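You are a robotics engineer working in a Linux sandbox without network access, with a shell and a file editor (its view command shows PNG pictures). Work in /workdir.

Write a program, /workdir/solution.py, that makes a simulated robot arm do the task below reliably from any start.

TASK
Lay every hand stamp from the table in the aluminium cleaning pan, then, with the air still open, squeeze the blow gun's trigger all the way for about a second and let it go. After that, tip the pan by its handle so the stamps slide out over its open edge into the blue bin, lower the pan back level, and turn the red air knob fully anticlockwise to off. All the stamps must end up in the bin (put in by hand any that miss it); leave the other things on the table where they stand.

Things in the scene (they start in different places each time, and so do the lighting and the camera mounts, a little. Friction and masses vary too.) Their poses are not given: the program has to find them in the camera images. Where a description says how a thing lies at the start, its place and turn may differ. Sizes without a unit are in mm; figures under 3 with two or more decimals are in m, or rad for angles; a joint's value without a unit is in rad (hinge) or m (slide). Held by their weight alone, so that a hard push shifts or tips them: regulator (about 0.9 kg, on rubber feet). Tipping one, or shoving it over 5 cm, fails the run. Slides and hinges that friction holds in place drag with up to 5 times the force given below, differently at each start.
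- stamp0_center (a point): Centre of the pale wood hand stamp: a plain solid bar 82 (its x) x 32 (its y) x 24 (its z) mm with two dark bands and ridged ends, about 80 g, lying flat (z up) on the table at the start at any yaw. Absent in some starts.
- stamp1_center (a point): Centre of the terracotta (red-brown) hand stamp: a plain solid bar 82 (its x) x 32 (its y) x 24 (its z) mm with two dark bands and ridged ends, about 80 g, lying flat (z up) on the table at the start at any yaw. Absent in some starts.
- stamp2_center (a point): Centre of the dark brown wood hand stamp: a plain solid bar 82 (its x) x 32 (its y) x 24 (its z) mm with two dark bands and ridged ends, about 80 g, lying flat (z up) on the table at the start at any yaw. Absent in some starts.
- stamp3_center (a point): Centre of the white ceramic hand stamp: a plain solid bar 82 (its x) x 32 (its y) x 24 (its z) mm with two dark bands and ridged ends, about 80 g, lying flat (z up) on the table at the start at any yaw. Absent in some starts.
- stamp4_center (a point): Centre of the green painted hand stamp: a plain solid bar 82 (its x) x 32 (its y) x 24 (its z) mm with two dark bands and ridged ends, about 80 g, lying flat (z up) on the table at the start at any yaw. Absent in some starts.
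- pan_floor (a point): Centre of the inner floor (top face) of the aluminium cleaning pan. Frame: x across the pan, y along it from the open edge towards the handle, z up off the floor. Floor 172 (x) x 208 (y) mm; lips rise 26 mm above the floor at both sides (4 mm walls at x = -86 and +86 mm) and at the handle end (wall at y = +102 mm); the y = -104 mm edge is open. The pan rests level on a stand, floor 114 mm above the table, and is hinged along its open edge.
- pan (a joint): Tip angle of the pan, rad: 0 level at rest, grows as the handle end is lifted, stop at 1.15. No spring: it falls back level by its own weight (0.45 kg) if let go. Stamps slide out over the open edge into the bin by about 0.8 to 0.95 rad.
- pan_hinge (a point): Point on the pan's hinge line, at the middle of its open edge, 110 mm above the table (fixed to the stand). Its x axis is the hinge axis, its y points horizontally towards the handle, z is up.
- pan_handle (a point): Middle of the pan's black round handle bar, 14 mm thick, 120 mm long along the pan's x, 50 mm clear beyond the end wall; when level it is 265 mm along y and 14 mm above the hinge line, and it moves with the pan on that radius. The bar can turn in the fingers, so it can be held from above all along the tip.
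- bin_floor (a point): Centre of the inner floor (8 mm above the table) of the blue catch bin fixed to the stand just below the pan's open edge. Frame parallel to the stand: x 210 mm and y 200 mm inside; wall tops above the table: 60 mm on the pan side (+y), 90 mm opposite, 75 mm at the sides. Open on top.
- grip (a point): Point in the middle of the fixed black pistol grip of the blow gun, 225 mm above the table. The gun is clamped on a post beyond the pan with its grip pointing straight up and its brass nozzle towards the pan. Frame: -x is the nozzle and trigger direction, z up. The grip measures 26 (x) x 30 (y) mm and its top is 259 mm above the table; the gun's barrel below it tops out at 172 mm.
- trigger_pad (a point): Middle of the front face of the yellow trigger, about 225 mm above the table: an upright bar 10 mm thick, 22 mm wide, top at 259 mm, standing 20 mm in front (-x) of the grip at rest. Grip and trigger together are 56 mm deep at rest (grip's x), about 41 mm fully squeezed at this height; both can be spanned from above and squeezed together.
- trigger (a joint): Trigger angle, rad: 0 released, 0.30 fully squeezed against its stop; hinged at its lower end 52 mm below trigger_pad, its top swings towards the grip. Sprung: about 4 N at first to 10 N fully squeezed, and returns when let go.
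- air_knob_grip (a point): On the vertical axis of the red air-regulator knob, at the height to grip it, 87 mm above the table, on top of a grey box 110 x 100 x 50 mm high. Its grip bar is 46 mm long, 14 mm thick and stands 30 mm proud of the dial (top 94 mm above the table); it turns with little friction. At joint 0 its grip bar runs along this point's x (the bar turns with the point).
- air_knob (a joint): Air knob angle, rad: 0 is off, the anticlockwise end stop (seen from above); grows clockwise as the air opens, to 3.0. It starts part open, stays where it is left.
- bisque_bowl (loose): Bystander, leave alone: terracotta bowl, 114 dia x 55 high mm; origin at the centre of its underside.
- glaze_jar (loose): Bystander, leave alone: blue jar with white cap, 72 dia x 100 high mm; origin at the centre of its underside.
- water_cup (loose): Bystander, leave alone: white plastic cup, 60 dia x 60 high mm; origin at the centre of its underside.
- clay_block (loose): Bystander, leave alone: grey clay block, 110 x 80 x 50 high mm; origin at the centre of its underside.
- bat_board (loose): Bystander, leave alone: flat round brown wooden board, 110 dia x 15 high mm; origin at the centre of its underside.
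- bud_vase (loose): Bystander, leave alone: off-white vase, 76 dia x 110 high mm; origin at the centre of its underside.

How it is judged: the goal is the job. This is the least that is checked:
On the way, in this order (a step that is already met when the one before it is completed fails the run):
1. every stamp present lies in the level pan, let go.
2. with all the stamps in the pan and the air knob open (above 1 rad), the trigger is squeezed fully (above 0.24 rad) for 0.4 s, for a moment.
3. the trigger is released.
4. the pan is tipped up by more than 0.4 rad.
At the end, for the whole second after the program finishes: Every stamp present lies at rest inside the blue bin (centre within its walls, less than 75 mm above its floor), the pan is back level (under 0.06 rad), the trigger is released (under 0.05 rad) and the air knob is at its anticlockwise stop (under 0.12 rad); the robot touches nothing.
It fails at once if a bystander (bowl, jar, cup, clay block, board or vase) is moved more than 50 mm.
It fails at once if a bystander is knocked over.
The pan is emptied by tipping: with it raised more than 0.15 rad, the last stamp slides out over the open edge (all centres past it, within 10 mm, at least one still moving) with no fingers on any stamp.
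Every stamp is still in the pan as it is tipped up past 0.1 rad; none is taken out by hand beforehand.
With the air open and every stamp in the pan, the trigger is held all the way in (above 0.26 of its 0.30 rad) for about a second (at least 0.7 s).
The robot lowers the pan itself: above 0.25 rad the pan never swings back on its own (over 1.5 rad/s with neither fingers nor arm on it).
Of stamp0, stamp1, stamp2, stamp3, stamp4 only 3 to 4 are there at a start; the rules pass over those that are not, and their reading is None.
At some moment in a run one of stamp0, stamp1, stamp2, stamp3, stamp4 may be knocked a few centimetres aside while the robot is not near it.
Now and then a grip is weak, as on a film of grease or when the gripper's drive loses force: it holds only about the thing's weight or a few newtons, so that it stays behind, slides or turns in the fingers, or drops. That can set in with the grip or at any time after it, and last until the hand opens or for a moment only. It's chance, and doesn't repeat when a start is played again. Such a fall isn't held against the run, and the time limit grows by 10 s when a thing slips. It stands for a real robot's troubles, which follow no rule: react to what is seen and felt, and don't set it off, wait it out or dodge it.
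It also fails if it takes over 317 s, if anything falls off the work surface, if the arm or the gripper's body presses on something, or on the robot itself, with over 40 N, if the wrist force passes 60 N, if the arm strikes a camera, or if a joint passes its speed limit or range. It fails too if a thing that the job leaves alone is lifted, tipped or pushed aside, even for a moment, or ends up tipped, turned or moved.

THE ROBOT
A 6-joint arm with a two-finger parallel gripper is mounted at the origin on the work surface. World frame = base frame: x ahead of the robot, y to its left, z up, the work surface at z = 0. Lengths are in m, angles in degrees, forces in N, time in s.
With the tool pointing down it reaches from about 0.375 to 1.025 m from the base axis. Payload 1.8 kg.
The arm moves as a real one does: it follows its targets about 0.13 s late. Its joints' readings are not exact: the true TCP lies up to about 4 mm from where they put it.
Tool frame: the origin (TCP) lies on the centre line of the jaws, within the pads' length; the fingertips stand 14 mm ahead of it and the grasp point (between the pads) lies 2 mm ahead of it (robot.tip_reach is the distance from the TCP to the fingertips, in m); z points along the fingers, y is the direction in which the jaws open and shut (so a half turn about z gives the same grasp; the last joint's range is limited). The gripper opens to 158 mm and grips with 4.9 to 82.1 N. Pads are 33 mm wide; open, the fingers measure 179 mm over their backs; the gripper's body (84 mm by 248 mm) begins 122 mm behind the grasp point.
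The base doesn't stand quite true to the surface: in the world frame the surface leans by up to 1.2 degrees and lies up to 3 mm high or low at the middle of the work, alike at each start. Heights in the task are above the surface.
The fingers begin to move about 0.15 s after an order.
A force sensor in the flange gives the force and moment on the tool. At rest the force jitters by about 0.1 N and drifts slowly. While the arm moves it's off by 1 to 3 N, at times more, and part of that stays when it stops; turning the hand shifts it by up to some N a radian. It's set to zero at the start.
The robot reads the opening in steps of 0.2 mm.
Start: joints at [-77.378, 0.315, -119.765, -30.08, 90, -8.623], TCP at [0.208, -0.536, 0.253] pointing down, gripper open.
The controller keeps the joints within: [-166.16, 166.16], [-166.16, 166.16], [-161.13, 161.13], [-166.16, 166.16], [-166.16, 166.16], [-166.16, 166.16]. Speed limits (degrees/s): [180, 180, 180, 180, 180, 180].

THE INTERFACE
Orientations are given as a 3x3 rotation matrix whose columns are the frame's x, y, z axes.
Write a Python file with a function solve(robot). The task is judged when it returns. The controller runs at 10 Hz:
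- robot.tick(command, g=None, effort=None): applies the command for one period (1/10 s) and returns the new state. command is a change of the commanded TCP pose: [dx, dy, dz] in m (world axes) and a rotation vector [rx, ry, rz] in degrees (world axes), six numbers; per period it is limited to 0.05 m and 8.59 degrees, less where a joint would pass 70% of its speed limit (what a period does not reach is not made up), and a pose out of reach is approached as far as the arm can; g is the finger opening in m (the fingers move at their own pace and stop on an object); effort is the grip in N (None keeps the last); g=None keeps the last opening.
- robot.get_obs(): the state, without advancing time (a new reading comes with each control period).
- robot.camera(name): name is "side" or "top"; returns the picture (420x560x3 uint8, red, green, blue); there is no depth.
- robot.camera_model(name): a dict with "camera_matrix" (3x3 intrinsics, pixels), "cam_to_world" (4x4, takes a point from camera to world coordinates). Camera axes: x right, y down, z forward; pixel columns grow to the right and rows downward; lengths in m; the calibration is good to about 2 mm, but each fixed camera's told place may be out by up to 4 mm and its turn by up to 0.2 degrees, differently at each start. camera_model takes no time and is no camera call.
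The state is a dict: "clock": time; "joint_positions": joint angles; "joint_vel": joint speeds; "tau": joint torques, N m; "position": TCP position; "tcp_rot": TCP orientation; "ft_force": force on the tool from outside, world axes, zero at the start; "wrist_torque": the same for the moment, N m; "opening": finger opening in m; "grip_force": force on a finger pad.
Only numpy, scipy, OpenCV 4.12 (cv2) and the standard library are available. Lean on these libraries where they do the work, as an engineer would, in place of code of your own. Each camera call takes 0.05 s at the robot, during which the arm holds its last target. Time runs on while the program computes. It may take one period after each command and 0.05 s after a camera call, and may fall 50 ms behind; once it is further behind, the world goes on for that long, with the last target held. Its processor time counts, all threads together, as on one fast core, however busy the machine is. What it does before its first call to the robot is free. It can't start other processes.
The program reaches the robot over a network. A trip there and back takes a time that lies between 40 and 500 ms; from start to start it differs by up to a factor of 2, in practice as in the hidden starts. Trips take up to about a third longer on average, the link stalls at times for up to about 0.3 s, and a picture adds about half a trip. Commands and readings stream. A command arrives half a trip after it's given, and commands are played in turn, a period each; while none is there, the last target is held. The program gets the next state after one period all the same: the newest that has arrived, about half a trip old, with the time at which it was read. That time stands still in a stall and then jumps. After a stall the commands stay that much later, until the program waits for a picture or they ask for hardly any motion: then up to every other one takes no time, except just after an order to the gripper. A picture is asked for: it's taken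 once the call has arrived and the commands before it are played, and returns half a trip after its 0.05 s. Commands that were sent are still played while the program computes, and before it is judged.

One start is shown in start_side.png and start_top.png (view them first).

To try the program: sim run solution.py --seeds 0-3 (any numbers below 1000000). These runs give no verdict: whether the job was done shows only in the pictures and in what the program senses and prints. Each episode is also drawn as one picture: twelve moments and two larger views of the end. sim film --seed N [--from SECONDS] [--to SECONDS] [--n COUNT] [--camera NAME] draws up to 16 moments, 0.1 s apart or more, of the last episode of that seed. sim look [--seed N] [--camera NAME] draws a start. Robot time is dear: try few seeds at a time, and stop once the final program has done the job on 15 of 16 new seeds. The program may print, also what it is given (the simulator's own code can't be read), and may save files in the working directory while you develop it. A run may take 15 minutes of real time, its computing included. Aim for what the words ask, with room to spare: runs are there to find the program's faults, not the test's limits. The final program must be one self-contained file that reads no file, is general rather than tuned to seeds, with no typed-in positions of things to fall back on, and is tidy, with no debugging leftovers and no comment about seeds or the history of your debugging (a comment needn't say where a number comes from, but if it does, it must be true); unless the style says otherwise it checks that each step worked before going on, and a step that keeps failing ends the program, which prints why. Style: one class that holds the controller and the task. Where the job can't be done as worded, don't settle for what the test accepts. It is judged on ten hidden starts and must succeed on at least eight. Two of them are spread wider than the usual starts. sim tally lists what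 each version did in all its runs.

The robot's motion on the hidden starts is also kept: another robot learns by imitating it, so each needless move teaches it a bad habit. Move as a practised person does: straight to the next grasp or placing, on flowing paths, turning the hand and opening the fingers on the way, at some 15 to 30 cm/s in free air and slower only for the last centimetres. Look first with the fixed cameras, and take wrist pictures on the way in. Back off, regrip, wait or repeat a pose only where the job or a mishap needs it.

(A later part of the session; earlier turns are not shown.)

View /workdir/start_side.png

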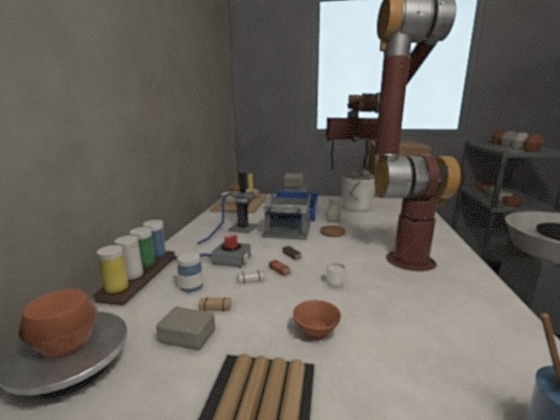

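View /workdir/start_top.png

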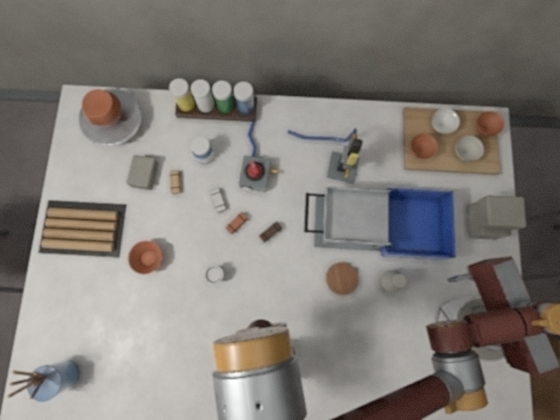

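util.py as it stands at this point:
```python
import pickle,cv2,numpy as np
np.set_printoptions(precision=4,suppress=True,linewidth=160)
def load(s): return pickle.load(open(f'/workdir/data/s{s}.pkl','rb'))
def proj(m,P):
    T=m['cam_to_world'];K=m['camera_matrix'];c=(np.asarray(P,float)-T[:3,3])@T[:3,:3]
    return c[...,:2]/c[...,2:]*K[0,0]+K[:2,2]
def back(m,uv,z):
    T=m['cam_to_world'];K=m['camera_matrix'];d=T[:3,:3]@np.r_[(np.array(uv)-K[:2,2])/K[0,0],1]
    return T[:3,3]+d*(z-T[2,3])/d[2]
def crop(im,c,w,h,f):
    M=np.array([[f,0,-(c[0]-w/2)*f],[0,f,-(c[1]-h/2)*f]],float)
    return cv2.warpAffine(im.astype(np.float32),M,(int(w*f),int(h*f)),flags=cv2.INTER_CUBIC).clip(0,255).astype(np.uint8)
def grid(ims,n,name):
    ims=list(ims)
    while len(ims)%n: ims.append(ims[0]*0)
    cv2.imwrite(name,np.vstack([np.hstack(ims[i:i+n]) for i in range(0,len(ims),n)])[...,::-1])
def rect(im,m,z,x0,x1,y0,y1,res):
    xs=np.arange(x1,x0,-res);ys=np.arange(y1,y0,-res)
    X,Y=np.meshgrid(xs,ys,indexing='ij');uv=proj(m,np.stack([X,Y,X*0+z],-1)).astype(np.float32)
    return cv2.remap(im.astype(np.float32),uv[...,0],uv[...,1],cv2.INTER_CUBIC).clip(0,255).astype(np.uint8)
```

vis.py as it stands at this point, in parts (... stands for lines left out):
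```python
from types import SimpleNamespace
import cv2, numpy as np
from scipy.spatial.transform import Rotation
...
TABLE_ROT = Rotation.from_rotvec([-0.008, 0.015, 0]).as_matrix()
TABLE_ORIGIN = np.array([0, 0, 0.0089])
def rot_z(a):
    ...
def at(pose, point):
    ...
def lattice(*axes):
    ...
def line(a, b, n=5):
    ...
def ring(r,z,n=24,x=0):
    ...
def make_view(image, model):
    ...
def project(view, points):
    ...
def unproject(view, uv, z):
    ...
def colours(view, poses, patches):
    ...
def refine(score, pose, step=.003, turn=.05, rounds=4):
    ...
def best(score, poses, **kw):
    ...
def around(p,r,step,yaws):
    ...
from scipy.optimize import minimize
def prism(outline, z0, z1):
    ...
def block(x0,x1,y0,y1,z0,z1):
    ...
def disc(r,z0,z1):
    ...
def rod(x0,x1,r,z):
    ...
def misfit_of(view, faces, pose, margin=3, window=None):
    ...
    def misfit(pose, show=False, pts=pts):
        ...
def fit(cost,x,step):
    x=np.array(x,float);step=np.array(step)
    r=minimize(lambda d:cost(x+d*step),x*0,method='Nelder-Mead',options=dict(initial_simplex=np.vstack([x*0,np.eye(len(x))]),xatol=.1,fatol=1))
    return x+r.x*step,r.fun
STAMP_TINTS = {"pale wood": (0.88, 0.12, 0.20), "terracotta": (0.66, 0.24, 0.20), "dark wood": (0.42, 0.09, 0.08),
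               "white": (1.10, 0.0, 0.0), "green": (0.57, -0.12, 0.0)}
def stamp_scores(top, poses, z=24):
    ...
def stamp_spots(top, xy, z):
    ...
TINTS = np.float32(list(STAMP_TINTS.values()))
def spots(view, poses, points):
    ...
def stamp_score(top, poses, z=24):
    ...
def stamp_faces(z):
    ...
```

```bash
cd /workdir; cat > part1.py <<'E'
"""Clean the hand stamps: into the pan, blow them, tip them into the bin, shut the air off.

All lengths are in mm and all angles in rad, except where the robot is spoken to. Positions are
in the table frame (the world frame, levelled to the work surface). A thing's pose is
(x, y, yaw). A hand pose is (x, y, z, yaw, tilt): yaw is the heading of the tool's x axis and
tilt leans the hand about the axis along which the jaws shut.
"""
from itertools import product
from types import SimpleNamespace

import cv2
import numpy as np
from scipy.optimize import minimize
from scipy.spatial.transform import Rotation

cv2.setNumThreads(1)

# The robot and its mounting. The surface's lean and height were measured by touching it.
TABLE_ROT = Rotation.from_rotvec([-0.008, 0.015, 0]).as_matrix()
TABLE_ORIGIN = np.array([0, 0, 8.9])
START_TCP = np.array([208.4, -535.8, 253.0])
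PERIOD = 0.1
ARM_OFFSET = 83             # sideways offset of the wrist from the base axis
WRIST_HEIGHT = 290          # from the TCP up to the wrist link
CAP_HEIGHT, CAP_RADIUS = 333, 28    # the orange cap on top of the last joint
TIP_REACH = 14
MIN_REACH = 385
WRIST_RANGE = np.radians(161)

# Motion.
SPEED, TURN_SPEED, ACCELERATION = 290, 1.3, 800
LANDING_SPEED, LANDING_LENGTH = 70, 20

# The things, as described or as seen in the pictures.
STAMP_LENGTH, STAMP_WIDTH, STAMP_HEIGHT = 82, 32, 24
STAMP_NAMES = ("pale wood", "terracotta", "dark wood", "white", "green")
STAMP_TINTS = np.float32([(0.88, 0.24, 0.40), (0.66, 0.48, 0.40), (0.42, 0.18, 0.16),
                          (1.10, 0.0, 0.0), (0.57, -0.24, 0.0)])
STAMP_SEEN = 0.5            # least score that counts as a stamp
PAN_FLOOR, BIN_FLOOR = 114, 8
HINGE = np.array([0, -104, 110])
HANDLE = np.array([0, 161, 124])
BIN_CENTRE = -221           # along the pan's y
SIGNS = (-1, 1)


class GiveUp(Exception):
    """A step kept failing; the message says why."""


# --------------------------------------------------------------------------------- geometry

def rot_z(angle):
    c, s = np.cos(angle), np.sin(angle)
    return np.array([[c, -s, 0], [s, c, 0], [0, 0, 1]])


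def wrap(angle, period=2 * np.pi):
    return (angle + period / 2) % period - period / 2


def at(pose, points):
    """Points given in a thing's frame, in the table frame."""
    return np.asarray(points, float) @ rot_z(pose[2]).T + (pose[0], pose[1], 0)


def within(pose, points):
    """The x and y of table-frame points in a thing's frame."""
    return (np.asarray(points)[..., :2] - pose[:2]) @ rot_z(pose[2])[:2, :2]


def lattice(*axes):
    return np.stack(np.meshgrid(*axes, indexing="ij"), -1).reshape(-1, len(axes)).astype(float)


def poses_around(centre, radius, step, yaws=(0,)):
    offsets = np.arange(-radius, radius + step / 2, step)
    return lattice(centre[0] + offsets, centre[1] + offsets, yaws)


def ring(radius, z, count=24):
    angles = np.arange(count) * 2 * np.pi / count
    return np.c_[radius * np.cos(angles), radius * np.sin(angles), np.full(count, z)]


# A solid is a convex upright prism: an array of its bottom and its top outline.

def block(x0, x1, y0, y1, z0, z1):
    return np.array([[(x0, y0, z), (x1, y0, z), (x1, y1, z), (x0, y1, z)] for z in (z0, z1)], float)


def drum(radius, z0, z1):
    return np.array([ring(radius, z0), ring(radius, z1)])


def stamp_block(floor):
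    x, y = STAMP_LENGTH / 2, STAMP_WIDTH / 2
    return block(-x, x, -y, y, floor, floor + STAMP_HEIGHT)


PAN_HANDLE = [block(-65, 65, 154, 168, 117, 131), block(-65, -55, 104, 154, 119, 129),
              block(55, 65, 104, 154, 119, 129)]
PAN_LIPS = [block(-88, -84, -104, 104, 110, 140), block(84, 88, -104, 104, 110, 140),
            block(-88, 88, 100, 104, 110, 140)]
PAN_STAND = block(-100, 100, -110, 122, 0, 8)
PAN_PLATE = block(-88, 88, -104, 104, 106, PAN_FLOOR)
BIN_WALLS = [block(-109, -105, -325, -117, 0, 75), block(105, 109, -325, -117, 0, 75),
             block(-109, 109, -325, -321, 0, 90), block(-109, 109, -121, -117, 0, 60)]
GUN = [block(-50, 50, -50, 50, 0, 8), block(-20, 20, -15, 15, 8, 128), block(-24, 24, -22, 22, 128, 140),
       block(45, 68, -6, 6, 151, 163), block(-52, 45, -13, 13, 144, 170), block(-85, -52, -5, 5, 152, 162),
       block(-13, 13, -15, 15, 170, 259), block(-43, -33, -11, 11, 173, 259)]
REGULATOR = [block(8, 22, -80, -50, 21, 35), block(-55, 55, -50, 50, 4, 50)]
GAUGE = block(-63, -55, 0, 40, 8, 46)
DIAL = [drum(36, 50, 52), drum(24, 52, 64)]
KNOB_BAR = block(-23, 23, -7, 7, 64, 94)


def cloud(solids):
    """Points on the sides and the tops of solids."""
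    points = []
    for low, high in solids:
        edge = np.vstack([np.linspace(a, b, int(np.linalg.norm(b - a) / 6) + 1, endpoint=False)
                          for a, b in zip(high, np.roll(high, -1, 0))])
        points += [edge - (0, 0, drop) for drop in np.arange(0, high[0, 2] - low[0, 2], 25)]
        centre = high.mean(0)
        if np.linalg.norm(edge - centre, axis=1).min() > 20:
            points += [centre + share * (edge[::2] - centre) for share in (0.7, 0.35)]
    return np.vstack(points)


def hand_rotation(hand):
    return Rotation.from_euler("ZYX", [hand[3], hand[4], np.pi]).as_matrix()


def clearance(hand, opening, points, held=None):
    """Least distance from the hand, and the stamp it holds, to any of the points.

    Each part counts as reaching up without end, so a clear pose also has a clear way in from
    above. Heights are known better than places, so gaps under a part count double.
    """
    points = points[np.abs(points[:, :2] - hand[:2]).max(1) < 200]
    if not len(points):
        return np.inf
    local = (points - hand[:3]) @ hand_rotation(hand)
    x, y, z = local[:, 0], np.abs(local[:, 1]), local[:, 2]
    inner = opening / 2
    parts = [(-17, 17, inner, inner + 11, TIP_REACH),       # fingertips
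             (-18, 18, inner, inner + 17, -15),             # fingers
             (-20, 20, inner, inner + 44, -112),            # finger carriages
             (-28, 28, -124, 124, -120),                    # body
             (-60, -26, -18, 18, -118)]                     # bracket on the body
    gaps = [np.array([np.maximum(x0 - x, x - x1), np.maximum(y0 - y, y - y1), 2 * (z - z1)])
            for x0, x1, y0, y1, z1 in parts]
    if held is not None:
        along, across = np.abs(within(stamp_in_hand(hand, held), points)).T
        gaps.append(np.array([along - STAMP_LENGTH / 2, across - STAMP_WIDTH / 2,
                              2 * (hand[2] - held.height - points[:, 2])]))
    gaps = np.hstack(gaps)
    return (np.linalg.norm(np.maximum(gaps, 0), axis=0) + np.minimum(gaps.max(0), 0)).min()


def stamp_in_hand(hand, grasp):
    yaw = hand[3] - grasp.turn
    return np.r_[at((hand[0], hand[1], yaw), np.r_[-grasp.offset, 0])[:2], yaw]


def hand_on_stamp(pose, floor, grasp):
    return np.r_[at(pose, np.r_[grasp.offset, floor + grasp.height]), pose[2] + grasp.turn, grasp.tilt]


def backed_off(hand, distance):
    """The hand pose drawn back along the fingers."""
    return hand - np.r_[distance * hand_rotation(hand)[:, 2], 0, 0]


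def wrist_reach(hand):
    return np.hypot(*backed_off(hand, WRIST_HEIGHT)[:2])


def wrist_angle(hand):
    """The last joint's angle at a hand pose."""
    x, y = backed_off(hand, WRIST_HEIGHT)[:2]
    return np.arctan2(y, x) - np.arcsin(ARM_OFFSET / max(np.hypot(x, y), ARM_OFFSET)) - hand[3]


def rounded_path(corners, straight):
    """Closely spaced hand poses along a polyline whose end legs keep a straight stretch."""
    corners = np.array(corners)
    legs = np.linalg.norm(np.diff(corners[:, :3], axis=0), axis=1) + 1e-6
    room = legs / 2
    room[[0, -1]] = np.maximum(legs[[0, -1]] - straight, 0.3 * legs[[0, -1]])
    t = np.linspace(0, 1, 20)[:, None]
    knots = [corners[:1]]
    for k in range(1, len(corners) - 1):
        before, after = (corners[k] + (corners[k + s] - corners[k]) * min(room[j], 130) / legs[j]
                         for s, j in ((-1, k - 1), (1, k)))
        knots.append((1 - t) ** 2 * before + 2 * t * (1 - t) * corners[k] + t ** 2 * after)
    return resampled(np.vstack(knots + [corners[-1:]]))


def path_lengths(path):
    """Distance along a path, where turning counts if it takes longer than the travel."""
    steps = np.diff(path, axis=0)
    turns = np.linalg.norm(steps[:, 3:], axis=1) * SPEED / TURN_SPEED
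    return np.r_[0, np.cumsum(np.maximum(np.linalg.norm(steps[:, :3], axis=1), turns) + 1e-6)]


def interpolated(wanted, known, path):
    return np.array([np.interp(wanted, known, column) for column in path.T]).T


def resampled(path, step=3):
    lengths = path_lengths(path)
    return interpolated(np.linspace(0, lengths[-1], int(lengths[-1] / step) + 3), lengths, path)


def timed(path, first=0, last=0, landing=LANDING_LENGTH):
    """One pose per control period along a path, easing from the first to the last speed."""
    lengths = path_lengths(path)
    step = lengths[-1] / (len(path) - 1)
    speed = np.where(lengths[-1] - lengths < landing, LANDING_SPEED, SPEED).astype(float)
    bend = np.linalg.norm(np.diff(path[:, :3], 2, axis=0), axis=1) / step ** 2
    speed[1:-1] = np.minimum(speed[1:-1], np.sqrt(1.5 * ACCELERATION / np.clip(bend, 1e-6, 0.1)))
    speed[[0, -1]] = first, last
    speed = np.sqrt((speed ** 2 + 2 * ACCELERATION * np.abs(lengths[:, None] - lengths)).min(1))
    times = np.r_[0, np.cumsum(2 * np.diff(lengths) / (speed[1:] + speed[:-1]))]
    return interpolated(np.linspace(0, times[-1], int(times[-1] / PERIOD) + 2)[1:], times, path)


# ----------------------------------------------------------------------------------- vision

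def make_view(image, model):
    """A picture and its projection from the table frame.

    The channels are lightness, redness and yellowness, with the table's colour at (1, 0, 0).
    """
    pose = np.asarray(model["cam_to_world"])
    rot, eye = TABLE_ROT.T @ pose[:3, :3], (1000 * pose[:3, 3] - TABLE_ORIGIN) @ TABLE_ROT
    view = SimpleNamespace(eye=eye, pixels=image.astype(np.float32),
                           matrix=np.asarray(model["camera_matrix"]) @ np.c_[rot.T, -rot.T @ eye])
    table = lattice(np.arange(150, 800, 20), np.arange(-300, 500, 20), [0])
    white = np.median(spots(view, np.zeros(3), table)[0], 0)
    view.pixels = cv2.transform(view.pixels, np.array([[1 / 3] * 3, [2, -2, 0], [1, 1, -2]]) / white)
    return view


def project(view, points):
    h = points @ view.matrix[:, :3].T + view.matrix[:, 3]
    return h[..., :2] / h[..., 2:]


def without(view, solids):
    """A copy of a view in which the pixels that the solids cover are unknown (NaN)."""
    mask = np.zeros(view.pixels.shape[:2], np.uint8)
    for solid in solids:
        outline = cv2.convexHull((8 * project(view, solid.reshape(-1, 3))).astype(np.int32))
        cv2.fillConvexPoly(mask, outline, 1, shift=3)
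    pixels = view.pixels.copy()
    pixels[cv2.dilate(mask, np.ones((3, 3))) > 0] = np.nan
    return SimpleNamespace(eye=view.eye, matrix=view.matrix, pixels=pixels)


def spots(view, poses, points):
    """The colour at each of a thing's points, for each pose: (poses, points, channels)."""
    poses = np.atleast_2d(poses)
    if len(poses) > 8000:
        return np.concatenate([spots(view, half, points) for half in np.array_split(poses, 2)])
    c, s = np.cos(poses[:, 2:]), np.sin(poses[:, 2:])
    mx, my, mz, m0 = view.matrix.T
    columns = np.float32([c * mx + s * my, c * my - s * mx, 0 * c + mz, poses[:, :2] @ [mx, my] + m0])
    u, v, w = columns.T @ np.float32(np.c_[points, np.ones(len(points))].T)
    return cv2.remap(view.pixels, u / w, v / w, cv2.INTER_LINEAR, borderMode=cv2.BORDER_REPLICATE)


def strips(view, poses, ends, count=6):
    """The mean colour along each of a thing's lines, for each pose: (poses, lines, channels)."""
    points = np.vstack([np.linspace(a, b, count) for a, b in ends])
    return spots(view, poses, points).reshape(-1, len(ends), count, 3).mean(2)


def search(score, poses, step=3.0, turn=0.05, rounds=3):
    """The best-scoring pose, refined on ever finer grids, and its score."""
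    values = np.nan_to_num(score(poses), nan=-9)
    for k in range(rounds):
        grid = np.arange(-2, 3) / 2.5 ** k
        poses = poses[values.argmax()] + lattice(grid * step, grid * step, grid * turn if turn else [0])
        values = np.nan_to_num(score(poses), nan=-9)
    return poses[values.argmax()], values.max()


def faces_of(solids):
    """Faces in painting order. A flat one runs anticlockwise seen from outside."""
    faces = []
    for low, high in solids:
        if len(low) == 4:
            faces += [np.array([low[k - 1], low[k], high[k], high[k - 1]]) for k in range(4)]
        else:
            faces.append(np.vstack([low, high]))
        faces.append(high)
    return faces


def silhouette(view, points, margin):
    """The picture's part around the points: its corner, its pixels and a mask of their hull."""
    uv = project(view, points.reshape(-1, 3))
    corner = np.maximum(np.floor(uv.min(0)).astype(int) - margin, 0)
    right, bottom = np.maximum(np.ceil(uv.max(0)).astype(int) + margin + 1, corner + 1)
    pixels = view.pixels[corner[1]:bottom, corner[0]:right]
    mask = np.zeros(pixels.shape[:2], np.uint8)
    cv2.fillConvexPoly(mask, cv2.convexHull((uv - corner).round().astype(np.int32)), 1)
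    mask = cv2.dilate(mask, np.ones((2 * margin + 1,) * 2)) > 0
    return corner, pixels, mask & np.isfinite(pixels[..., 0])


def misfit_function(view, faces, pose, margin=3):
    """How badly a drawing of the faces at a pose explains the picture around the given pose.

    Each face takes the colour that suits the picture best, so the lighting does not matter.
    """
    fine = 4
    points, splits = np.vstack(faces), np.cumsum([len(face) for face in faces])[:-1]
    corner, pixels, mask = silhouette(view, at(pose, points), margin)
    (h, w), labels, seen = mask.shape, len(faces) + 1, pixels[mask]
    cell = (np.arange(h * fine) // fine * w)[:, None] + np.arange(w * fine) // fine
    slope = lattice(np.linspace(-1, 1, h), np.linspace(-1, 1, w))[mask.ravel()]

    def misfit(pose):
        uv = ((project(view, at(pose, points)) - corner + 0.5) * fine - 0.5) * 16
        drawing = np.zeros(cell.shape, np.uint8)
        for label, face in enumerate(np.split(uv.round().astype(np.int32), splits), 1):
            if len(face) > 4 or cv2.contourArea(face, True) < 0:
                cv2.fillConvexPoly(drawing, cv2.convexHull(face), label, shift=4)
        cover = np.bincount((cell * labels + drawing).ravel(), minlength=h * w * labels) / fine ** 2
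        cover = cv2.GaussianBlur(np.float32(cover).reshape(h, w, labels), (5, 5), 0.8)[mask]
        cover = np.c_[cover, cover[:, :1] * slope]
        paint = np.linalg.solve(cover.T @ cover + 0.02 * np.eye(labels + 2), cover.T @ seen)
        return np.sqrt(((seen - cover @ paint) ** 2).sum(1) + 0.003).mean()

    return misfit


def fitted(misfit, pose, steps=(2, 2, 0.06)):
    options = {"initial_simplex": np.vstack([np.zeros(3), np.eye(3)]), "xatol": 0.1, "fatol": 1, "maxfev": 90}
    result = minimize(lambda d: misfit(pose + d * steps), np.zeros(3), method="Nelder-Mead", options=options)
    return pose + result.x * steps


def work_area(step):
    poses = lattice(np.arange(150, 800, step), np.arange(-680, 640, step), [0])
    return poses[np.hypot(poses[:, 0], poses[:, 1]) > 290]


def find_pan(top):
    """The pan, from the blue bin beside it, its black handle and the bin's edges."""
    places = work_area(10)
    blueness = -spots(top, places, np.vstack([ring(40, 40, 8), ring(80, 40, 8)]))[..., 2].clip(-0.45, 0).mean(1)
    centre = places[blueness > 0.95 * blueness.max()].mean(0)
    bars = [((-50, 161 + d, 124), (50, 161 + d, 124)) for d in (0, -13, 13)]
    bars += [((s * 60 + d, 120, 124), (s * 60 + d, 148, 124)) for s in SIGNS for d in (0, -10, 10)]
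    edges = [((-70, -103 + d, 114), (70, -103 + d, 114)) for d in (-4, 4)]
    edges += [((-90, -325 - d, 90), (90, -325 - d, 90)) for d in (-4, 4)]
    edges += [((109 + d, -140, 75), (109 + d, -300, 75)) for d in (-4, 4)]

    def score(poses):
        light = strips(top, poses, bars)[..., 0].reshape(-1, 3, 3)
        yellow = strips(top, poses, edges)[..., 2]
        return (light[..., 1:].min(2) - light[..., 0]).sum(1) + 0.3 * (yellow[:, 1::2] - yellow[:, ::2]).sum(1)

    poses = [poses_around(at((centre[0], centre[1], yaw), (0, -BIN_CENTRE, 0)), 35, 5, [yaw])
             for yaw in np.arange(-1.0, 1.0, 0.025)]
    pose, value = search(score, np.vstack(poses), turn=0.012)
    if value < 0.6:
        raise GiveUp("the pan is not to be seen")
    return pose


def find_gun(top, side, pan):
    """The blow gun beyond the pan, from its yellow trigger, black grip and brass ends."""
    parts = [((-38, 0, 200), (-38, 0, 250)), ((0, 0, 195), (0, 0, 250)),
             ((-80, 0, 158), (-62, 0, 158)), ((52, 0, 158), (64, 0, 158)), ((0, 0, 30), (0, 0, 110))]

    def score(poses):
        above, beside = strips(top, poses, parts, 3), strips(side, poses, parts, 3)
        yellow = above[:, [0, 2, 3], 2].clip(None, 0.5).sum(1) + beside[:, 0, 2].clip(None, 0.5)
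        return yellow - (above[:, [1, 4], 0] + beside[:, [1, 4], 0]).sum(1) / 2

    poses = poses_around(at(pan, (210, 0, 0)), 120, 6, pan[2] + np.arange(-0.8, 0.81, 0.1))
    pose, value = search(score, poses, rounds=2)
    if value < -0.6:
        raise GiveUp("the blow gun is not to be seen")
    return fitted(misfit_function(top, faces_of(GUN), pose), pose)


def find_regulator(top):
    """The regulator, from its red dial on grey, its brass outlet and its blue hose."""
    def dial(poses):
        red = spots(top, poses, np.vstack([ring(8, 70, 8), ring(18, 64, 8), ring(38, 52, 8)]))[..., 1]
        return red[:, :16].mean(1) - 3 * np.abs(red[:, 16:]).mean(1)

    pose, value = search(dial, work_area(6), turn=0, rounds=2)
    if value < 0.15:
        raise GiveUp("the air knob is not to be seen")
    poses = pose + lattice([0], [0], np.arange(-np.pi, np.pi, 0.04))
    yellow = strips(top, poses, [((15, -58, 28), (15, -75, 28)), ((60, 15, 25), (85, 15, 20))])[..., 2]
    pose = poses[(yellow[:, 0].clip(None, 0.2) - yellow[:, 1]).argmax()]
    return fitted(misfit_function(top, faces_of(REGULATOR + DIAL), pose), pose)


def find_knob(top, regulator):
    """The knob's axis and the heading of its grip bar (give or take a half turn)."""
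    marks = [block(x, x + 12, -2, 2, 94, 94)[1] for x in (-22, 10)]
    misfit = misfit_function(top, faces_of(DIAL + [KNOB_BAR]) + marks, regulator, margin=1)
    poses = lattice(regulator[:1], regulator[1:2], np.arange(0, np.pi, 0.15))
    return fitted(misfit, min(poses, key=misfit), (1.5, 1.5, 0.1))


def find_bystanders(top, side, fixtures):
    """Solids for the bowl, board, jar, clay block, cup and vase. Each one found hides its pixels."""
    def brown_disc(radius, z):
        def score(view, poses):
            red = spots(view, poses, np.vstack([ring(radius - 5, z, 16), ring(radius + 6, z, 16)]))[..., 1]
            steps = np.nan_to_num(red[:, :16] - np.abs(red[:, 16:]), nan=0.1)
            return np.sort(steps, 1)[:, :12].mean(1) + 0 * red[:, :16:2].sum(1)
        return score

    def jar(view, poses):
        blue = [-np.sort(spots(v, poses, ring(33, 72, 16))[..., 2], 1)[:, :5].mean(1) for v in (view, side)]
        cap = spots(view, poses, ring(25, 100, 12))
        return (blue[0].clip(None, 0.3) + blue[1].clip(None, 0.3) + 0.5 * cap[..., 0].min(1).clip(None, 1.1)
                - np.abs(cap[..., 2]).max(1))

    def clay(view, poses):
        outline = np.vstack([lattice([-35, 0, 35], [-35, 35], [50]), lattice([-50, 50], [-22, 22], [50])])
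        inside = spots(view, poses, outline)
        beyond = spots(view, poses, outline + 11 * np.sign(outline) * (np.abs(outline) == (50, 35, -1)))[..., 0]
        steps = np.nan_to_num(np.abs(beyond - inside[..., 0]), nan=0.05).clip(None, 0.25)
        return (steps.mean(1) - 2 * inside[..., 0].std(1) - np.abs(inside[..., 1:]).mean((1, 2))
                - np.maximum(np.abs(inside[..., 0].mean(1) - 0.7) - 0.17, 0))

    def white_disc(radius, z):
        def score(view, poses):
            seen = spots(view, poses, np.vstack([ring(radius + d, z, 16) for d in (-10, -3, 4)]))
            edges = np.abs(np.diff(seen[..., 0].reshape(-1, 3, 16), axis=1)).max(1)
            edges = np.sort(np.nan_to_num(edges, nan=0.02), 1).clip(None, 0.15)
            return (edges[:, :12].mean(1) - 0.5 * np.abs(seen[:, :16, 1:]).mean((1, 2))
                    - 0.3 * seen[:, :16, 0].std(1) - np.maximum(0.7 - seen[:, :16, 0].mean(1), 0))
        return score

    places = work_area(6)
    grey = spots(top, places, lattice([-22, 0, 22], [-22, 0, 22], [50]))[..., 0]
    grey = places[(np.ptp(grey, axis=1) < 0.12) & (grey.mean(1) < 0.9) & (places[:, :2] % 12 < 6).all(1)]
    turned = (grey[:, None] + lattice([0], [0], np.arange(0, np.pi, 0.2))).reshape(-1, 3)
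    found = []
    for score, poses, solid in ((brown_disc(57, 55), places, drum(57, 0, 55)),
                                (brown_disc(55, 15), places, drum(55, 0, 15)),
                                (jar, places, drum(36, 0, 100)),
                                (clay, turned, block(-55, 55, -40, 40, 0, 50)),
                                (white_disc(30, 60), places, drum(30, 0, 60)),
                                (white_disc(38, 45), places, drum(38, 0, 110))):
        view = without(top, fixtures + found)
        pose, _ = search(lambda p: score(view, p), poses, turn=0.08 if poses is turned else 0, rounds=2)
        found.append(at(pose, solid))
    return found


def stamp_score(top, poses, floor):
    """How much each pose looks like the top of a stamp, and of which kind."""
    z = floor + STAMP_HEIGHT
    seen = spots(top, poses, np.vstack([lattice([-33, -14, 0, 14, 33], [-9, 0, 9], [z]),    # 0-14 body
                                        lattice([-24, 24], [-9, 0, 9], [z]),                # 15-20 bands
                                        lattice([-24, 0, 24], [-25, 25], [z]),              # 21-26 beside
                                        lattice([-50, 50], [-8, 8], [z])]))                 # 27-30 beyond
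    hidden = np.isnan(seen[..., :1])
    tint = np.nan_to_num(seen[:, 3:12]).sum(1) / np.maximum(9 - hidden[:, 3:12].sum(1), 1).astype(np.float32)
    likely = np.float32([1] * 15 + [0.9] * 6 + [0.6] * 10)[:, None]
    seen = np.where(hidden, tint[:, None] * likely, seen)
    light = seen[..., 0] / (tint[:, :1] + 0.2)
    apart = np.sqrt((seen - tint[:, None]) ** 2 @ np.ones(3, np.float32))
    uneven = np.sort(apart[:, :15], 1)[:, :-2].mean(1)
    dips = np.minimum(light[:, [0, 1, 2, 12, 13, 14]], light[:, [3, 4, 5, 9, 10, 11]]) - light[:, 15:21]
    banded = np.sort(np.minimum(dips, 0.36 - dips), 1)[:, 1:4].mean(1)
    bands_end = np.sort(light[:, [21, 22, 25, 26]] - light[:, [15, 17, 18, 20]], 1)[:, 1:].clip(None, 0.08).mean(1)
    outline = np.sort(apart[:, 21:], 1)[:, 1:6].clip(None, 0.35).mean(1)
    off_tint = np.linalg.norm((tint[:, None] - STAMP_TINTS) * np.float32([0.35, 1, 0.8]), axis=2)
    kind = off_tint.argmin(1)
    off_tint = np.maximum(off_tint.min(1) - 0.07 - 0.25 * np.hypot(*STAMP_TINTS[kind, 1:].T), 0)
    evidence = np.where(kind == STAMP_NAMES.index("white"), 5.5 * banded - 0.3, 3 * banded)
    return (evidence + 1.3 * outline + 2 * bands_end - 5 * uneven - 3 * off_tint
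            - 0.03 * hidden[:, :21].sum((1, 2))), kind


def find_stamps(top, places, floor, kinds):
    """The likeliest stamp of each kind on a level, as {kind: (pose, score)}."""
    core = spots(top, places, ring(7, floor + STAMP_HEIGHT, 4))
    off_tint = np.linalg.norm((core.mean(1)[:, None] - STAMP_TINTS[kinds]) * (0.35, 1, 0.8), axis=2).min(1)
    places = places[(np.ptp(core, axis=1).max(1) < 0.14) & (off_tint < 0.28)]
    if len(places):
        around = spots(top, places, ring(24, floor + STAMP_HEIGHT, 12))
        places = places[~(np.ptp(around, axis=1).max(1) < 0.1)]
    if not len(places):
        return {}
    poses = (places[:, None] + lattice([0], [0], np.arange(12) * np.pi / 12)).reshape(-1, 3)
    values, seen_kinds = stamp_score(top, poses, floor)
    found = {}
    for kind in kinds:
        left = np.where(seen_kinds == kind, values, -9)
        tries = []
        while len(tries) < 3 and left.max() > -0.1:
            tries.append(polish_stamp(top, poses[left.argmax()], floor, kind))
            left[np.linalg.norm(poses[:, :2] - poses[left.argmax(), :2], axis=1) < 15] = -9
        if tries:
            found[kind] = max(tries, key=lambda item: item[1])
    return found


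def polish_stamp(top, pose, floor, kind):
    def score(poses):
        values, kinds = stamp_score(top, poses, floor)
        return values - (kinds != kind)
    return search(score, pose[None], step=2, turn=0.08)


def fit_stamp(top, pose, floor):
    z = floor + STAMP_HEIGHT
    bands = [block(x - 1.5, x + 1.5, -16, 16, z, z)[1] for x in (-24, 24)]
    return fitted(misfit_function(top, faces_of([stamp_block(floor)]) + bands, pose, margin=2), pose)


def likeness(before, now, solid):
    """Correlation of two pictures from one camera where a solid stood."""
    _, old, mask = silhouette(before, solid, 2)
    old, new = old[mask], silhouette(now, solid, 2)[1][mask]
    old, new = old - old.mean(0), new - new.mean(0)
    return (old * new).sum() / (np.linalg.norm(old) * np.linalg.norm(new) + 1e-9)


def find_cap(top, expected):
    """Where the camera sees the orange cap of the robot's wrist, or None."""
    def score(poses):
        rims = np.vstack([ring(CAP_RADIUS + d, expected[2]) for d in (-2.5, 2.5)])
        yellow = spots(top, poses, rims)[..., 2]
        return np.sort(yellow[:, :24] - yellow[:, 24:], 1)[:, 2:18].mean(1)

    pose, value = search(score, poses_around(expected, 12, 1.5), step=0.7, turn=0, rounds=2)
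    return pose[:2] if value > 0.15 else None
E
cat > t8.py <<'E'
from util import load,grid
import numpy as np,cv2,time,sys,importlib
import part1 as S
from part1 import *
ims=[]
for s in range(int(sys.argv[1]),int(sys.argv[2])):
    d=load(s);T=[time.process_time()];tk=lambda:T.append(time.process_time())
    top=make_view(d['top'][0],d['top_m']);side=make_view(d['side'][0],d['side_m']);tk()
    pan=find_pan(top);tk();gun=find_gun(top,side,pan);tk();reg=find_regulator(top);knob=find_knob(top,reg);tk()
    fx=[at(pan,x) for x in PAN_HANDLE+PAN_LIPS+[PAN_STAND,PAN_PLATE]+BIN_WALLS]+[at(gun,x) for x in GUN]+[at(reg,x) for x in REGULATOR+[GAUGE]]+[at(knob,KNOB_BAR)]
    by=find_bystanders(top,side,fx);tk()
    v=without(top,fx+by);f=find_stamps(v,work_area(5),0,list(range(5)));tk()
    st=[at(fit_stamp(v,p,0),stamp_block(0)) for p,w in f.values() if w>STAMP_SEEN];tk()
    print(s,' '.join('%5.2f'%(f[k][1] if k in f else -1) for k in range(5)),len(st),'knob %.2f'%((reg[2]-knob[2])%np.pi),np.diff(T).round(2))
    a=cv2.resize(d['top'][0],None,fx=2,fy=2,interpolation=cv2.INTER_CUBIC)
    for L,c in((fx,(255,255,0)),(by,(0,255,255)),(st,(255,0,255))):
        for x in L: cv2.polylines(a,[((project(top,x[1])*2+.5)*8).astype(np.int32)],True,c,1,cv2.LINE_AA,3)
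    a=a[180:650,200:930].copy();cv2.putText(a,str(s),(5,25),0,1,(255,0,0),2);ims.append(cv2.resize(a,None,fx=.68,fy=.68,interpolation=cv2.INTER_AREA))
for i in range(0,len(ims),16): grid(ims[i:i+16],4,'/tmp/m%d.png'%(i//16))
E
python3 t8.py 0 32
```

View /tmp/m0.png

View /tmp/m1.png

```text
0  0.83  0.25  0.75  0.27  0.82 3 knob 1.61 [0.01 0.14 0.12 0.09 0.68 0.79 0.02]
1  0.84  0.67  0.14  0.29  0.84 3 knob 1.32 [0.01 0.07 0.09 0.05 0.45 0.71 0.02]
2  0.83  0.70  0.79  0.78 -1.00 4 knob 1.52 [0.   0.08 0.13 0.09 0.78 0.91 0.04]
3  0.75  0.26  0.05  0.65  0.87 3 knob 2.23 [0.01 0.12 0.12 0.08 0.74 0.87 0.04]
4  0.83  0.28  0.76  0.82 -1.00 3 knob 2.52 [0.   0.13 0.14 0.09 0.66 1.11 0.05]
5  0.90  0.70  0.14  0.33  0.87 3 knob 1.63 [0.01 0.12 0.18 0.09 0.8  0.86 0.04]
6  0.91  0.71  0.25  0.30  0.50 2 knob 2.12 [0.   0.11 0.12 0.08 0.62 1.15 0.03]
7  0.85  0.73  0.22  0.79  0.63 4 knob 1.87 [0.   0.1  0.11 0.06 0.51 0.76 0.04]
8  0.25  0.82  0.77  0.17  0.97 3 knob 2.01 [0.01 0.11 0.1  0.06 0.72 0.9  0.03]
9  0.86  0.75  0.64  0.30 -1.00 3 knob 1.99 [0.   0.11 0.14 0.08 0.73 0.88 0.05]
10  0.15  0.21  0.72  0.77  0.74 3 knob 2.38 [0.   0.11 0.14 0.08 0.73 0.98 0.04]
11  0.70  0.29  0.80  0.10  0.83 3 knob 1.96 [0.01 0.08 0.08 0.07 0.79 1.25 0.04]
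12  0.83  0.23  0.32  0.83  0.68 3 knob 1.87 [0.01 0.13 0.16 0.06 0.66 0.77 0.02]
13  0.84  0.78  0.68  0.65 -1.00 4 knob 2.61 [0.   0.11 0.12 0.09 0.75 0.82 0.05]
14  0.90  0.78  0.13  0.90  0.89 4 knob 2.04 [0.01 0.11 0.13 0.08 0.55 0.88 0.04]
15  0.21  0.69  0.42  0.74 -1.00 2 knob 1.92 [0.01 0.11 0.16 0.09 0.68 0.75 0.03]
16  0.33  0.72  0.62  0.82 -1.00 3 knob 1.88 [0.   0.1  0.11 0.05 0.56 0.86 0.02]
17  0.82  0.22  0.71  0.73 -1.00 3 knob 2.33 [0.   0.13 0.15 0.1  0.63 0.92 0.04]
18  0.88  0.27  0.82  0.77 -1.00 3 knob 1.63 [0.   0.09 0.14 0.06 0.59 0.92 0.04]
19  0.80  0.74  0.23  0.36  0.09 2 knob 2.08 [0.   0.11 0.13 0.09 0.7  0.92 0.03]
20  0.88  0.22  0.73  0.20  0.76 3 knob 1.88 [0.   0.1  0.12 0.06 0.58 1.19 0.05]
21  0.76  0.72  0.66  0.68 -1.00 4 knob 2.45 [0.01 0.12 0.13 0.09 0.82 0.72 0.06]
22  0.84  0.28  0.78  0.28  0.84 3 knob 1.74 [0.01 0.11 0.16 0.1  0.75 0.84 0.05]
23  0.90  0.21  0.18  0.83  0.84 3 knob 1.81 [0.01 0.14 0.16 0.09 0.77 0.78 0.04]
24  0.87  0.69  0.17  0.68 -1.00 3 knob 1.76 [0.   0.09 0.14 0.07 0.56 0.89 0.03]
25  0.71  0.72  0.68  0.23  0.75 4 knob 1.63 [0.   0.1  0.12 0.06 0.58 0.95 0.05]
26  0.83  0.72  0.76  0.08 -1.00 3 knob 1.59 [0.01 0.12 0.15 0.09 0.65 0.92 0.04]
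27  0.79  0.21  0.74  0.85 -1.00 3 knob 1.75 [0.   0.07 0.07 0.05 0.44 1.07 0.05]
28  0.90  0.74  0.27  0.80  0.90 4 knob 2.37 [0.01 0.13 0.16 0.1  0.71 0.92 0.04]
29  0.83  0.72  0.10  0.08  0.93 3 knob 1.43 [0.01 0.11 0.14 0.08 0.57 0.89 0.04]
30  0.21  0.75  0.75  0.82  0.85 4 knob 2.29 [0.01 0.11 0.15 0.1  0.77 1.   0.05]
31  0.85  0.24  0.76  0.12  0.93 3 knob 1.74 [0.   0.11 0.14 0.08 0.61 0.96 0.04]
```

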